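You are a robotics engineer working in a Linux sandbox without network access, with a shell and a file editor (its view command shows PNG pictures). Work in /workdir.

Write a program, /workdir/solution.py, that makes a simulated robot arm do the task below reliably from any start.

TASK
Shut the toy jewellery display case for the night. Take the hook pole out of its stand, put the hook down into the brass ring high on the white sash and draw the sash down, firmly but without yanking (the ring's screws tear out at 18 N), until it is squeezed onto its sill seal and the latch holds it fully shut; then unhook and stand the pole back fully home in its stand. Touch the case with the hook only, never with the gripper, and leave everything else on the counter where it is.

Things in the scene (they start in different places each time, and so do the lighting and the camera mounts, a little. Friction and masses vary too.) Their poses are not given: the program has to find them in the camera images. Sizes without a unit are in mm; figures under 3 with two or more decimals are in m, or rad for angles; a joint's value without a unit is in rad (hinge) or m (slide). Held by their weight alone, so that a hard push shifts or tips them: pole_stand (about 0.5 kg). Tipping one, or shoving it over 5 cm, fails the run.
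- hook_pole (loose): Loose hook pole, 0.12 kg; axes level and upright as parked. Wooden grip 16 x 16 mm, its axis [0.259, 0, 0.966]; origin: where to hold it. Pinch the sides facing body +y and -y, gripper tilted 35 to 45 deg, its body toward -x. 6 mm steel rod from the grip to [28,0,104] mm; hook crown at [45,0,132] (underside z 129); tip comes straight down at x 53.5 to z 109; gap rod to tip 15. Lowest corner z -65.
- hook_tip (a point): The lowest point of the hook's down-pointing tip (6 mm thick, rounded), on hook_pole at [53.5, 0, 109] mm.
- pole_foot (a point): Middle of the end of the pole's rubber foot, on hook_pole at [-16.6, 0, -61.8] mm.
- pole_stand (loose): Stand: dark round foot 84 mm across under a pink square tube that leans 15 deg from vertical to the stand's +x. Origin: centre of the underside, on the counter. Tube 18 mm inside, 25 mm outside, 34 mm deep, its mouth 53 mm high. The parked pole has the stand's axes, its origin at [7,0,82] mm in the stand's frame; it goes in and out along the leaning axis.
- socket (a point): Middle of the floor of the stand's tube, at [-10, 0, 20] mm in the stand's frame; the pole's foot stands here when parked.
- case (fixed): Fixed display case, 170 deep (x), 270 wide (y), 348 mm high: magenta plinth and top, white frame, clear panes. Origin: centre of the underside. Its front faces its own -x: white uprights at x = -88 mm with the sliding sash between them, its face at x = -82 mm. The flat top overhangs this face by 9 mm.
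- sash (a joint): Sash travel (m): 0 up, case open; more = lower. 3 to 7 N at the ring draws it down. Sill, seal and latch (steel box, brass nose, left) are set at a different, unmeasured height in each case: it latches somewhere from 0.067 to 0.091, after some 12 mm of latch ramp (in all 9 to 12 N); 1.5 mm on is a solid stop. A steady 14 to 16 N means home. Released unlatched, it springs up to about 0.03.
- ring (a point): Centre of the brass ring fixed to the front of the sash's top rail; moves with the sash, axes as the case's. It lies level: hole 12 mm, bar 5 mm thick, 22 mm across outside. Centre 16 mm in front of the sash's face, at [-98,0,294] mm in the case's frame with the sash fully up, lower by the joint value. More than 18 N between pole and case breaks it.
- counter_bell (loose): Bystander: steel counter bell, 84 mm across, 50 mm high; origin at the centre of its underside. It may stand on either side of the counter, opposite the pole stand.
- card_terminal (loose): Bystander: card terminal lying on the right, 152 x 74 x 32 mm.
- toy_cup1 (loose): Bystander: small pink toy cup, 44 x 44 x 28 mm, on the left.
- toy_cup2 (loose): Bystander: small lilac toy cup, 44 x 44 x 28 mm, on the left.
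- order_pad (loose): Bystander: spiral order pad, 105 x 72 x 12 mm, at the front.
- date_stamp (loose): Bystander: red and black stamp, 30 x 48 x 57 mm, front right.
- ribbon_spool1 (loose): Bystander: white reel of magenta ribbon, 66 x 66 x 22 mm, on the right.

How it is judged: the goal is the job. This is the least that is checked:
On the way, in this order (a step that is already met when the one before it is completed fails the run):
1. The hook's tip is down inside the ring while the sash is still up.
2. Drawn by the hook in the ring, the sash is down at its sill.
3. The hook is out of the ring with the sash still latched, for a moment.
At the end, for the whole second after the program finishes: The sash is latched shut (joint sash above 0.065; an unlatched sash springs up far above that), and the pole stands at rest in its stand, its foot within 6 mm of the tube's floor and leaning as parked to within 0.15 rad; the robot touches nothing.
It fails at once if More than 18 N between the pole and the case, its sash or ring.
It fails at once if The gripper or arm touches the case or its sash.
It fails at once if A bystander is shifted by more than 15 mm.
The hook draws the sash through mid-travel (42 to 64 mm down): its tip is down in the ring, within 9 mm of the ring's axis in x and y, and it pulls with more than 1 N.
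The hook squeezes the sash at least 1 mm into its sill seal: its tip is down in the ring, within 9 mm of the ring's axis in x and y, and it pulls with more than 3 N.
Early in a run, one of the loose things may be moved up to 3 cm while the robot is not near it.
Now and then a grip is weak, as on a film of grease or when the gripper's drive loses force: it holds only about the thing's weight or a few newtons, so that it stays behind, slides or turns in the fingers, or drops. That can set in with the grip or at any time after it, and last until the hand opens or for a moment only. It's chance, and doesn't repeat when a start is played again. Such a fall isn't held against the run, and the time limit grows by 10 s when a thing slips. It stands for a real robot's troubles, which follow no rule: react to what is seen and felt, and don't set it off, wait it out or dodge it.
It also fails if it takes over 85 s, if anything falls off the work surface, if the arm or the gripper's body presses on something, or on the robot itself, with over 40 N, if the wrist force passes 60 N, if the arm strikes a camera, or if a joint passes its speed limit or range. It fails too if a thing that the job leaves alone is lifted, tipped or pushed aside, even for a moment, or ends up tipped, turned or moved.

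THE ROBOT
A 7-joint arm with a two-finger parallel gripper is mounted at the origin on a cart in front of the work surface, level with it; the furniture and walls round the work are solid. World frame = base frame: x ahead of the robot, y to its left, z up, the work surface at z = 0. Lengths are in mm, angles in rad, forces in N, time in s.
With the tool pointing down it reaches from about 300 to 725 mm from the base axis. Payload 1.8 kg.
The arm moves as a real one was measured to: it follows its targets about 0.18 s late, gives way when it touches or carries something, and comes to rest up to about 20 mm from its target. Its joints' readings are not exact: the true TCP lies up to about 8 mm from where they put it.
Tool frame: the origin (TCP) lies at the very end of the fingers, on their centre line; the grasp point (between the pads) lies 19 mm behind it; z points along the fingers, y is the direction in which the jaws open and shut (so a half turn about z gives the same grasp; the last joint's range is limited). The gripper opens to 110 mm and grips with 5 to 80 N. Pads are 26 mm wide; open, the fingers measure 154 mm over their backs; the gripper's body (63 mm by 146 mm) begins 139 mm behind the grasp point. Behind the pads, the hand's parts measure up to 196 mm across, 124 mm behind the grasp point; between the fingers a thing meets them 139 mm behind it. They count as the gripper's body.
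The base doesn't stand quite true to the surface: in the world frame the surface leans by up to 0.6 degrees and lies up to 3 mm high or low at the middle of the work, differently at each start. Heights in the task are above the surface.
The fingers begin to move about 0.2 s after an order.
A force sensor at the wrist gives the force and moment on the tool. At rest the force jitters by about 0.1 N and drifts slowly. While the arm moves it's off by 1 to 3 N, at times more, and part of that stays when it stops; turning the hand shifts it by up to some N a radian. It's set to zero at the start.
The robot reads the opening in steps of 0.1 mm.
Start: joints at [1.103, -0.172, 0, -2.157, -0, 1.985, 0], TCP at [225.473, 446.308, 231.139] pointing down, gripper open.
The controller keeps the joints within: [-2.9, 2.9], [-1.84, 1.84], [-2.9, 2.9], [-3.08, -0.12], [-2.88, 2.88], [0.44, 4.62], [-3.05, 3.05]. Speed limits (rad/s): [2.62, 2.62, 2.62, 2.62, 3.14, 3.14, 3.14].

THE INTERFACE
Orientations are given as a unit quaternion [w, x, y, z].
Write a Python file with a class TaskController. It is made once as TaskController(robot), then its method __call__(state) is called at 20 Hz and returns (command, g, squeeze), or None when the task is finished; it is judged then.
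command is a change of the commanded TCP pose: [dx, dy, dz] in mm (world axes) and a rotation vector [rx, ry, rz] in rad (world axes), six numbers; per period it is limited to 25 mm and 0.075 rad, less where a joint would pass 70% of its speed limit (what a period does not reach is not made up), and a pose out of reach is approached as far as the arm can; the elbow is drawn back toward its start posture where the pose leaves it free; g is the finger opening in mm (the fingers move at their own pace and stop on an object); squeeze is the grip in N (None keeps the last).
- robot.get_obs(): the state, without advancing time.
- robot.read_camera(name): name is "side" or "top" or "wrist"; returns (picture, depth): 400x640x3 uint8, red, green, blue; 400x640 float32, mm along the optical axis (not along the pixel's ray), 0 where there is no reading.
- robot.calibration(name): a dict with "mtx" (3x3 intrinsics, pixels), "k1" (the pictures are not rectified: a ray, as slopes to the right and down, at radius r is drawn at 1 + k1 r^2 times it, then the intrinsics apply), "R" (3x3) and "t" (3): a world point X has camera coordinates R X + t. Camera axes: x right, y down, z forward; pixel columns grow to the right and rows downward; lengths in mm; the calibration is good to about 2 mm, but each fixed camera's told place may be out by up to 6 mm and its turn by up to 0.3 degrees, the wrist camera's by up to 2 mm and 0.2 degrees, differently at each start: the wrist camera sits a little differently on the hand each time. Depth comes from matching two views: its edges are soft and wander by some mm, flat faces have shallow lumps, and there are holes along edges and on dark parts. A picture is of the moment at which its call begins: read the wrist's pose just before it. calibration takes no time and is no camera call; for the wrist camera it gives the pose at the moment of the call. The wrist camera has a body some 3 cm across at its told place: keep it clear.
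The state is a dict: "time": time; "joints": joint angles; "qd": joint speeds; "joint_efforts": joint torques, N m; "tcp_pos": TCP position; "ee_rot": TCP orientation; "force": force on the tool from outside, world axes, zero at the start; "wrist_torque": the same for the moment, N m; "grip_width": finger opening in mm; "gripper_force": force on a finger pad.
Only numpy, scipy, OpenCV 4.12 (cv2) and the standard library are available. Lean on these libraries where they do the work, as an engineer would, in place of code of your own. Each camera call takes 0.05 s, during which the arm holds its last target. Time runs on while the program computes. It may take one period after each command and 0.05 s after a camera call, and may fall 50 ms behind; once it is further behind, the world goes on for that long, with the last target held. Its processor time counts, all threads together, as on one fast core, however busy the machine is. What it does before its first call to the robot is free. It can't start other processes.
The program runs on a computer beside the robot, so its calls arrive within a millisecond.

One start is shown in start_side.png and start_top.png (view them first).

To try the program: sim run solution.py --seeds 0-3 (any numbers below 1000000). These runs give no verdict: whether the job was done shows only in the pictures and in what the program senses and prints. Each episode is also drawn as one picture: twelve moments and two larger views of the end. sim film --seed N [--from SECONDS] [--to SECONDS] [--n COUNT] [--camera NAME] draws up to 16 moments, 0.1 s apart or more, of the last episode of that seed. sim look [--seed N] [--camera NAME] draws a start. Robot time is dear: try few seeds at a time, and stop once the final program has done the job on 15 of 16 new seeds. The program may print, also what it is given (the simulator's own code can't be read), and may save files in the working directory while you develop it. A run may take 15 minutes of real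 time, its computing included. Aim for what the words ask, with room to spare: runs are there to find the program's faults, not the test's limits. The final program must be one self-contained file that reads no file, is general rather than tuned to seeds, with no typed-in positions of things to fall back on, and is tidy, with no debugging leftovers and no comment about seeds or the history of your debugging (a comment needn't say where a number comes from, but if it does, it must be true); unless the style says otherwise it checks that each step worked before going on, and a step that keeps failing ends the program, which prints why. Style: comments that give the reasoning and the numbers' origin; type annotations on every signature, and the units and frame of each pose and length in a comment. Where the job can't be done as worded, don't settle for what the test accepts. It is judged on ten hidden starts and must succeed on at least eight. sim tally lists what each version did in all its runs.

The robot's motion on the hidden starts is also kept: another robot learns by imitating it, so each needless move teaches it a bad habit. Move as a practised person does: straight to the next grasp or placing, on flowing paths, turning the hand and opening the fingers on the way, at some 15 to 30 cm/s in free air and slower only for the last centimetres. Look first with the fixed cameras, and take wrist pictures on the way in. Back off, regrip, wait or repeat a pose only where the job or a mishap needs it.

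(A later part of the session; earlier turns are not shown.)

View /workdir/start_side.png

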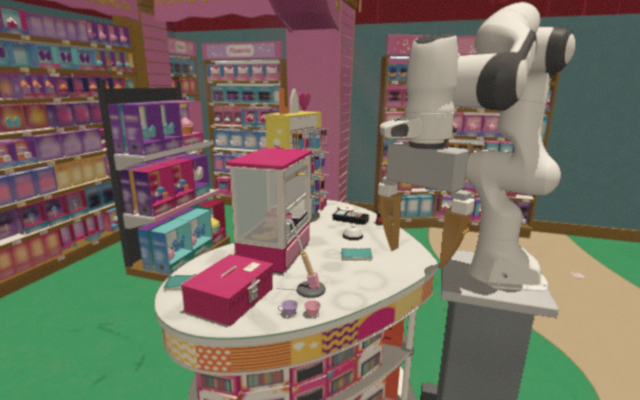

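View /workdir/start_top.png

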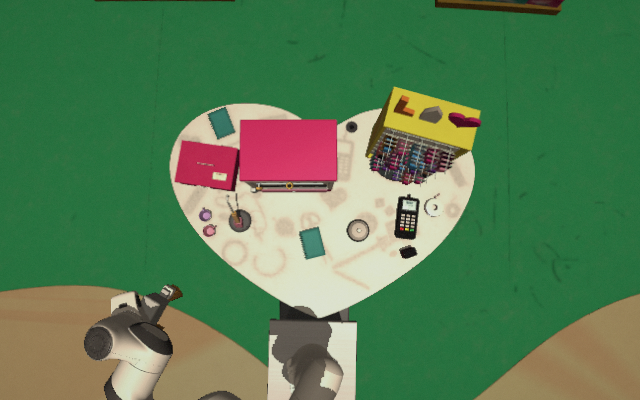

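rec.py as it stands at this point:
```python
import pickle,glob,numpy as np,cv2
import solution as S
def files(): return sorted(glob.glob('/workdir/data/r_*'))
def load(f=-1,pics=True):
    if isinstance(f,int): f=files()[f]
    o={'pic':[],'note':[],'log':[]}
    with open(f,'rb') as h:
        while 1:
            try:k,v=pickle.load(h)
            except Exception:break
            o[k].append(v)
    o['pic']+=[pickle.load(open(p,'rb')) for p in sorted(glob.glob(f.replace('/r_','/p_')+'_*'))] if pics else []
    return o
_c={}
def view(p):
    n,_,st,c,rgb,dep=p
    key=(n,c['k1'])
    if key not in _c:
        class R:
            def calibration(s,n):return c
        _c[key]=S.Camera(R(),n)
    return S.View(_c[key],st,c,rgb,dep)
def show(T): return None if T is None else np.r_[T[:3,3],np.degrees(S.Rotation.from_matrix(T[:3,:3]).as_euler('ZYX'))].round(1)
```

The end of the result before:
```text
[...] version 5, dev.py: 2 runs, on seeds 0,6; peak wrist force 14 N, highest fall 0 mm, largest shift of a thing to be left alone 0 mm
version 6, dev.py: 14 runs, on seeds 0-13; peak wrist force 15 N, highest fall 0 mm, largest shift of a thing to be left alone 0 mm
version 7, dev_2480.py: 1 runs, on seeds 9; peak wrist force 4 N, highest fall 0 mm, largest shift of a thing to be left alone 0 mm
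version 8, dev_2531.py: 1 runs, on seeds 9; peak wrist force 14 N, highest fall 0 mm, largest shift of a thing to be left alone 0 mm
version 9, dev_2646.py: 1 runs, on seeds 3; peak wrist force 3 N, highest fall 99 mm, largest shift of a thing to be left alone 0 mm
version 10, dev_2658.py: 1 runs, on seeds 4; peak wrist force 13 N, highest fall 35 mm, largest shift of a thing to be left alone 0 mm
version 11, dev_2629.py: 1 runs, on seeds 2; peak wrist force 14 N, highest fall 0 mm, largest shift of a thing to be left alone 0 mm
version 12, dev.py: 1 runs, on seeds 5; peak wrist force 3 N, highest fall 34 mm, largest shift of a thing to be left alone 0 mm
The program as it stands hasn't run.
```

```bash
cd /workdir && cat marg.py; echo ------; cat t11.py; echo ------; cat t12.py; echo -----; ls -la data/r_* | awk '{print NR-1, $5, $9}'; du -sh data; cat sheet.py; cat armsim.py
```

```text
from rec import *
import sys,plot
np.set_printoptions(suppress=True,linewidth=200)
P=[];Q=[]
for k in range(int(sys.argv[1]),int(sys.argv[2])):
    d=load(k,False);L=d['log'];g=lambda k:np.array([l[k] for l in L]);t=g('time');N={w[0]:tt for tt,w in d['note']}
    if 'home' not in N: continue
    F=g('F');q=g('joints');h=N['home'];m=(t>N['over ring'])&(t<h+1);H=[(tt,w[1]) for tt,w in d['note'] if w[0]=='held' and w[1] is not None]
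    R=[(tt,w[1][2,3]) for tt,w in d['note'] if w[0]=='ring' and w[1] is not None];z0=[w[1][0][2,3]-81.6 for tt,w in d['note'] if w[0]=='parked' and w[1]][-1]
    ex=(t>N['grasped'])&(t<N['grasped']+1.1);ins=(t>N.get('stopped',0)-1.5)&(t<N.get('stopped',0)-.3)
    print(k,'q4 %.2f q5 %.2f q7 %.2f'%(q[:,3].min(),abs(q[:,4]).max(),abs(q[:,6]).max()),'Fmax %.1f lat %.1f'%(np.linalg.norm(F[m],axis=1).max(),np.linalg.norm(F[m,:2],axis=1).max()),'extr %.1f ins %.1f'%(np.linalg.norm(F[ex,:2],axis=1).max(),np.linalg.norm(F[ins],axis=1).max()),
      'travel start %.0f home %.1f after %.1f'%(z0+294-R[1][1],z0+294-min(r[1] for r in R),z0+294-np.median([r[1] for r in R if r[0]>h+.8][:3])),'slid %.1f'%max(np.linalg.norm(S.place(x[1],S.CROWN)-S.place(H[0][1],S.CROWN)) for x in H))
    tt=np.arange(-3.5,1,.05);P.append(np.interp(tt+h,t,np.linalg.norm(F,axis=1)))
plot.panels(tt,[('F',np.array(P[:7]).T),('F',np.array(P[-7:]).T)],H=450)
------
from rec import *
np.set_printoptions(suppress=True,linewidth=200)
for k in (-2,-1):
  d=load(k);case=S.find_case(view(d['pic'][0]));H=[(t,w[1]) for t,w in d['note'] if w[0]=='held'];h0=H[0][1]
  for p in [p for p in d['pic'][1:] if p[2]['time']>H[0][0]-.1][::(5 if k==-2 else 1)]:
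    v=view(p);f=lambda h:None if h is None else show(S.hand_at(np.eye(4),np.radians(40))@h)
    print('%.2f'%p[2]['time'],f(S.find_held(v,h0,case)),f(S.find_held(v,h0@S.pose((20,0,-30),pitch=.5),case)))
------
from rec import *
import sys,time
np.set_printoptions(suppress=True,linewidth=200)
for k in range(-14,0):
  d=load(k);top=view(d['pic'][0]);case=S.find_case(top);st=S.find_stand(top);H=[(t,w[1]) for t,w in d['note'] if w[0]=='held'];tg=H[0][0] if H else 99
  gf=np.array([l['gripper_force'] for l in d['log'] if tg<l['time']<H[-1][0]]) if H else np.zeros(1)
  a='';b='';ring=case@S.pose(S.RING_UP);R=[]
  for p in d['pic'][1:]:
    t=p[2]['time'];v=view(p)
    if t<tg-.1:
        r=S.find_parked(v,st);a+='+' if r else '-'
    elif tg+1<t<tg+5:
        r=S.find_ring(v,ring,45,v.tcp@H[0][1]);b+='-' if r is None else '+'
        if r is not None: ring=r;R.append(S.local(case,r[:3,3])-[0,0,0])
  print(k,show(case)[:4],show(st)[:4],a,b,np.round(R[:1]+R[2:3],1).ravel(),gf.min())
-----
0 382494 data/r_1799217469667_1758.pkl
1 123387 data/r_1799217568689_1780.pkl
2 391554 data/r_1799218434803_2108.pkl
3 437099 data/r_1799218434903_2111.pkl
4 395009 data/r_1799218434919_2110.pkl
5 412565 data/r_1799218434968_2107.pkl
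6 411679 data/r_1799218631783_2229.pkl
7 378799 data/r_1799218631879_2228.pkl
8 423952 data/r_1799218631975_2227.pkl
9 399054 data/r_1799218632187_2224.pkl
10 365738 data/r_1799218727809_2257.pkl
11 122402 data/r_1799218727812_2260.pkl
12 407023 data/r_1799218732763_2273.pkl
13 42608 data/r_1799218745844_2281.pkl
14 416342 data/r_1799218768143_2290.pkl
15 399641 data/r_1799218789829_2298.pkl
16 183942 data/r_1799219056245_2488.pkl
17 514803 data/r_1799219143204_2539.pkl
18 756420 data/r_1799219390525_2638.pkl
19 187974 data/r_1799219392544_2655.pkl
20 349678 data/r_1799219394423_2666.pkl
21 372765 data/r_1799219832972_2825.pkl
1.9G	data
from rec import *
import sys
def sheet(k,t0,t1,crop=(0,640,0,400),z=1,cols=3,cam='wrist',step=1):
    o=[]
    for n,_,st,c,rgb,dep in [p for p in load(k)['pic'] if p[0]==cam and t0<=p[2]['time']<=t1][::step]:
        im=cv2.resize(rgb[crop[2]:crop[3],crop[0]:crop[1],::-1],None,fx=z,fy=z,interpolation=cv2.INTER_CUBIC);cv2.putText(im,'%.2f'%st['time'],(5,20),0,.6,(0,255,255),2);o.append(im)
    while len(o)%cols:o.append(o[0]*0)
    return np.vstack([np.hstack(o[i:i+cols]) for i in range(0,len(o),cols)])
if __name__=='__main__': cv2.imwrite(sys.argv[2] if len(sys.argv)>2 else 'v.png',eval('sheet(%s)'%sys.argv[1]))
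import numpy as np,kin
from scipy.spatial.transform import Rotation as Ro
MS=[4.97,.65,3.23,3.59,1.23,1.67,1.9]
CM=np.array([[.004,.002,-.05],[-.003,-.029,.003],[.028,.039,-.067],[-.053,.104,.027],[-.012,.041,-.038],[.06,-.014,-.011],[0,0,.14]])
IN=[.01,.01,.02,.02,.02,.004,.01]
def mass(q):
    F=kin.frames(q);M=np.eye(7)*.1;Z=np.array([f[:3,2] for f in F]);O=np.array([f[:3,3] for f in F])/1e3
    for l in range(7):
        c=O[l]+F[l][:3,:3]@CM[l];Jv=np.zeros((7,3));Jv[:l+1]=np.cross(Z[:l+1],c-O[:l+1]);Jw=Z.copy();Jw[l+1:]=0
        M+=MS[l]*Jv@Jv.T+IN[l]*Jw@Jw.T
    return M
PAR=dict(kq=np.array([40,30,50,25,35,25,10.]),dq=np.array([4,6,5,5,3,2,1.]),kx=np.array([400,15.]),dx=np.array([37,2.]),f=np.array([.8,1,.9,1,.85,.5,.5]),off=241.,delay=5.5,kn=np.array([0,.99,.7,5.8,.68,.13,.33]))
class Arm:
    def __init__(s,q=kin.q0,**par):
        s.__dict__.update(PAR);s.__dict__.update(par);s.q=q.copy();s.qc=q.copy();s.v=np.zeros(7);s.t=0;s.hist=[q.copy()]*40;s.fr=np.zeros(7);s.ext=None;s.F=np.zeros(3)
    def step(s,d=None):
        q0=s.qc
        if d is not None: s.qc=kin.iksim([np.clip(d[:3],-25,25)],[d[3:]],s.kn,s.qc)[0]
        p,R,J=kin.fk(s.q);J0=J.copy();J0[:3]/=1e3;Jf=J0.copy();Jf[:3]+=np.cross(J[3:].T,-s.off/1e3*R[:,2]).T
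        K=np.diag(s.kq)+Jf.T@(np.repeat(s.kx,3)[:,None]*Jf);D=np.diag(s.dq)+Jf.T@(np.repeat(s.dx,3)[:,None]*Jf);M=mass(s.q);h=.01
        A=M+h*D+h*h*K;qs=s.q.copy();dA=np.diag(A)
        for i in range(5):
            s.hist.append(q0+(s.qc-q0)*(i+1)/5);dl=s.delay;n=int(dl);qt=s.hist[-1-n]*(1-dl+n)+s.hist[-2-n]*(dl-n)
            b=M@s.v+h*K@(qt-s.q)
            if s.ext: s.F,tq=s.ext(p+J[:3]@(s.q-qs),R);b=b+h*J0.T@np.r_[s.F,tq]
            v=s.v.copy()
            for it in range(8):
                for j in range(7):
                    r=b[j]-A[j]@v+dA[j]*v[j];v[j]=np.sign(r)*max(abs(r)-h*s.f[j],0)/dA[j]
            s.v=v;s.q=s.q+h*v
        s.hist=s.hist[-40:];s.t+=.05
    def obs(s):
        p,R,J=kin.fk(s.q)
        return dict(time=s.t,joints=s.q.copy(),qd=s.v.copy(),tcp_pos=p,ee_rot=Ro.from_matrix(R).as_quat(scalar_first=True),force=s.F.copy(),wrist_torque=np.zeros(3),grip_width=16.,gripper_force=0.)
```

```bash
cd /workdir && cp solution.py sol_v12.py && cat > t13.py <<'EOF'
from rec import *
np.set_printoptions(suppress=True,linewidth=200)
for k in range(2,16):
    d=load(k,False);L=d['log'];g=lambda k:np.array([l[k] for l in L]);t=g('time');N={w[0]:tt for tt,w in d['note']}
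    if 'home' not in N: continue
    F=g('F');z=g('tcp_pos')[:,2];i=np.searchsorted(t,N['over ring']);h=N['home']
    tip0=[w[1] for tt,w in d['note'] if w[0]=='over ring'][0][2]
    tip=z-z[i]+tip0
    a=(t>t[i])&(t<h)&(tip>-10)&(tip<0)
    j=(t>h+1.1)&(t<h+1.5)
    print(k,'pre',F[a].mean(0).round(1),a.sum(),'after',F[j].mean(0).round(1),'home',F[(t>h-.35)&(t<h)].mean(0).round(1),'T %.1f'%(h-t[i]), np.linalg.norm(F[(t>h-1.2)&(t<h+.3)],axis=1).round(1)[::2])
EOF
OMP_NUM_THREADS=1 python t13.py; OMP_NUM_THREADS=1 python marg.py 2 16
```

```text
2 pre [-0.2  0.3  0. ] 5 after [ 0.9  0.6 -0.1] home [-0.3  0.3 14.1] T 4.2 [10.5 10.7  8.6  9.  10.8 12.6 13.5 14.  14.2 14.1 14.2 14.1 12.2]
3 pre [-0.   0.1  0.3] 4 after [-0.1  0.5  0.2] home [ 1.5  1.7 14.3] T 4.4 [13.8 14.5 12.5 13.6 14.6 15.  13.8 12.6 14.  14.6 14.9 15.2 14.1 11.2]
4 pre [-0.9 -0.1  0.4] 3 after [-0.1 -0.4 -0.3] home [ 1.6  1.2 14.6] T 4.8 [13.7 13.5 13.2 13.3 13.2 13.5 13.4 13.6 14.5 15.2 14.9 14.7 12.6  9.3]
5 pre [ 0.  -0.6 -0.1] 4 after [ 0.5 -0.   0.2] home [ 1.8  1.2 15. ] T 4.5 [14.3 12.9 12.  13.  14.5 15.2 14.3 13.1 14.9 15.2 15.4 14.6 11.8  8.8]
6 pre [-0.5 -0.  -0.2] 3 after [ 0.3 -0.5 -0.6] home [-0.3 -1.  14.2] T 5.4 [12.4 12.9 13.1 13.2 13.6 13.9 14.  14.  14.3 14.2 14.2 14.5 14.3 12.9]
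7 pre [-0.2  0.4  0.6] 3 after [ 0.5 -0.1 -0.3] home [ 0.8 -0.  14.3] T 5.1 [12.5 12.3 13.2 13.2 13.5 13.7 13.9 14.  14.3 14.2 14.5 14.4 13.8 12.1]
8 pre [-0.2 -0.3 -0.3] 4 after [-0.2 -0.4 -0.6] home [ 1.8  1.6 14.4] T 4.4 [14.1 12.5 13.4 14.  14.5 14.7 13.9 13.4 14.4 14.6 14.8 14.8 13.6  9.1]
9 pre [-1.4 -0.1 -0.3] 4 after [-0.9  0.3  0.3] home [ 0.4  0.9 14.3] T 3.8 [ 9.5 11.  12.8 13.8 13.9 13.5 13.4 14.  14.1 14.5 14.5 14.2 11.9  8.2]
10 pre [-0.3  0.1  0.8] 4 after [-0.1 -0.1  0.1] home [ 0.7 -0.2 14.1] T 4.8 [12.3 12.3 12.7 13.  13.3 13.6 13.8 13.8 14.  14.  14.2 14.4 13.9 11.9]
12 pre [ 0.1 -0.1 -0.5] 4 after [ 0.6 -0.2 -0.5] home [ 0.5  0.3 14.9] T 4.5 [11.6 13.  13.6 13.4 13.3 13.5 13.2 13.7 14.3 14.9 15.7 15.3 13.3 10.3]
14 pre [-0.4 -0.3  0.4] 3 after [0.2 0.1 0.4] home [ 1.2  2.  14.7] T 4.2 [ 8.9  7.8 10.5 12.8 14.3 14.1 12.6 12.4 14.2 15.1 15.  12.3 10.7  7.8]
15 pre [-0.4  0.2 -0.5] 4 after [-0.1  0.  -1. ] home [ 0.7  1.2 14.3] T 4.5 [ 8.   7.9 12.4 13.2 14.3 14.2 12.7 12.9 14.1 14.2 14.8 14.8 13.2  9.5]
2 q4 -2.83 q5 0.48 q7 1.08 Fmax 14.2 lat 2.9 extr 1.2 ins 0.9 travel start 4 home 86.1 after 82.6 slid 3.2
3 q4 -2.89 q5 0.36 q7 0.77 Fmax 15.2 lat 3.9 extr 1.5 ins 0.8 travel start 20 home 75.7 after 72.9 slid 2.5
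4 q4 -2.87 q5 0.39 q7 1.02 Fmax 15.2 lat 3.0 extr 1.3 ins 1.0 travel start 3 home 74.8 after 72.6 slid 2.9
5 q4 -2.84 q5 0.52 q7 0.78 Fmax 15.4 lat 2.9 extr 1.2 ins 0.9 travel start 18 home 79.3 after 76.7 slid 2.6
6 q4 -2.70 q5 2.01 q7 2.18 Fmax 14.5 lat 2.5 extr 1.3 ins 0.9 travel start 2 home 89.9 after 87.5 slid 2.4
7 q4 -2.65 q5 1.79 q7 2.08 Fmax 14.5 lat 2.7 extr 1.7 ins 0.9 travel start 10 home 83.6 after 81.1 slid 1.7
8 q4 -2.90 q5 0.40 q7 0.73 Fmax 14.8 lat 3.5 extr 1.2 ins 1.0 travel start 19 home 72.2 after 68.9 slid 2.6
9 q4 -2.81 q5 0.44 q7 0.94 Fmax 14.7 lat 2.9 extr 1.0 ins 1.1 travel start 21 home 71.7 after 69.0 slid 2.3
10 q4 -2.71 q5 1.85 q7 2.15 Fmax 14.4 lat 2.6 extr 1.8 ins 1.3 travel start 6 home 79.8 after 77.5 slid 1.5
12 q4 -2.80 q5 0.44 q7 0.90 Fmax 15.7 lat 3.5 extr 1.1 ins 1.1 travel start 2 home 75.7 after 73.1 slid 3.0
14 q4 -2.90 q5 0.36 q7 1.04 Fmax 15.3 lat 2.7 extr 1.0 ins 0.9 travel start 9 home 71.6 after 68.2 slid 2.2
15 q4 -2.87 q5 0.50 q7 1.19 Fmax 15.0 lat 2.8 extr 1.6 ins 0.7 travel start 10 home 90.7 after 87.3 slid 2.7
```

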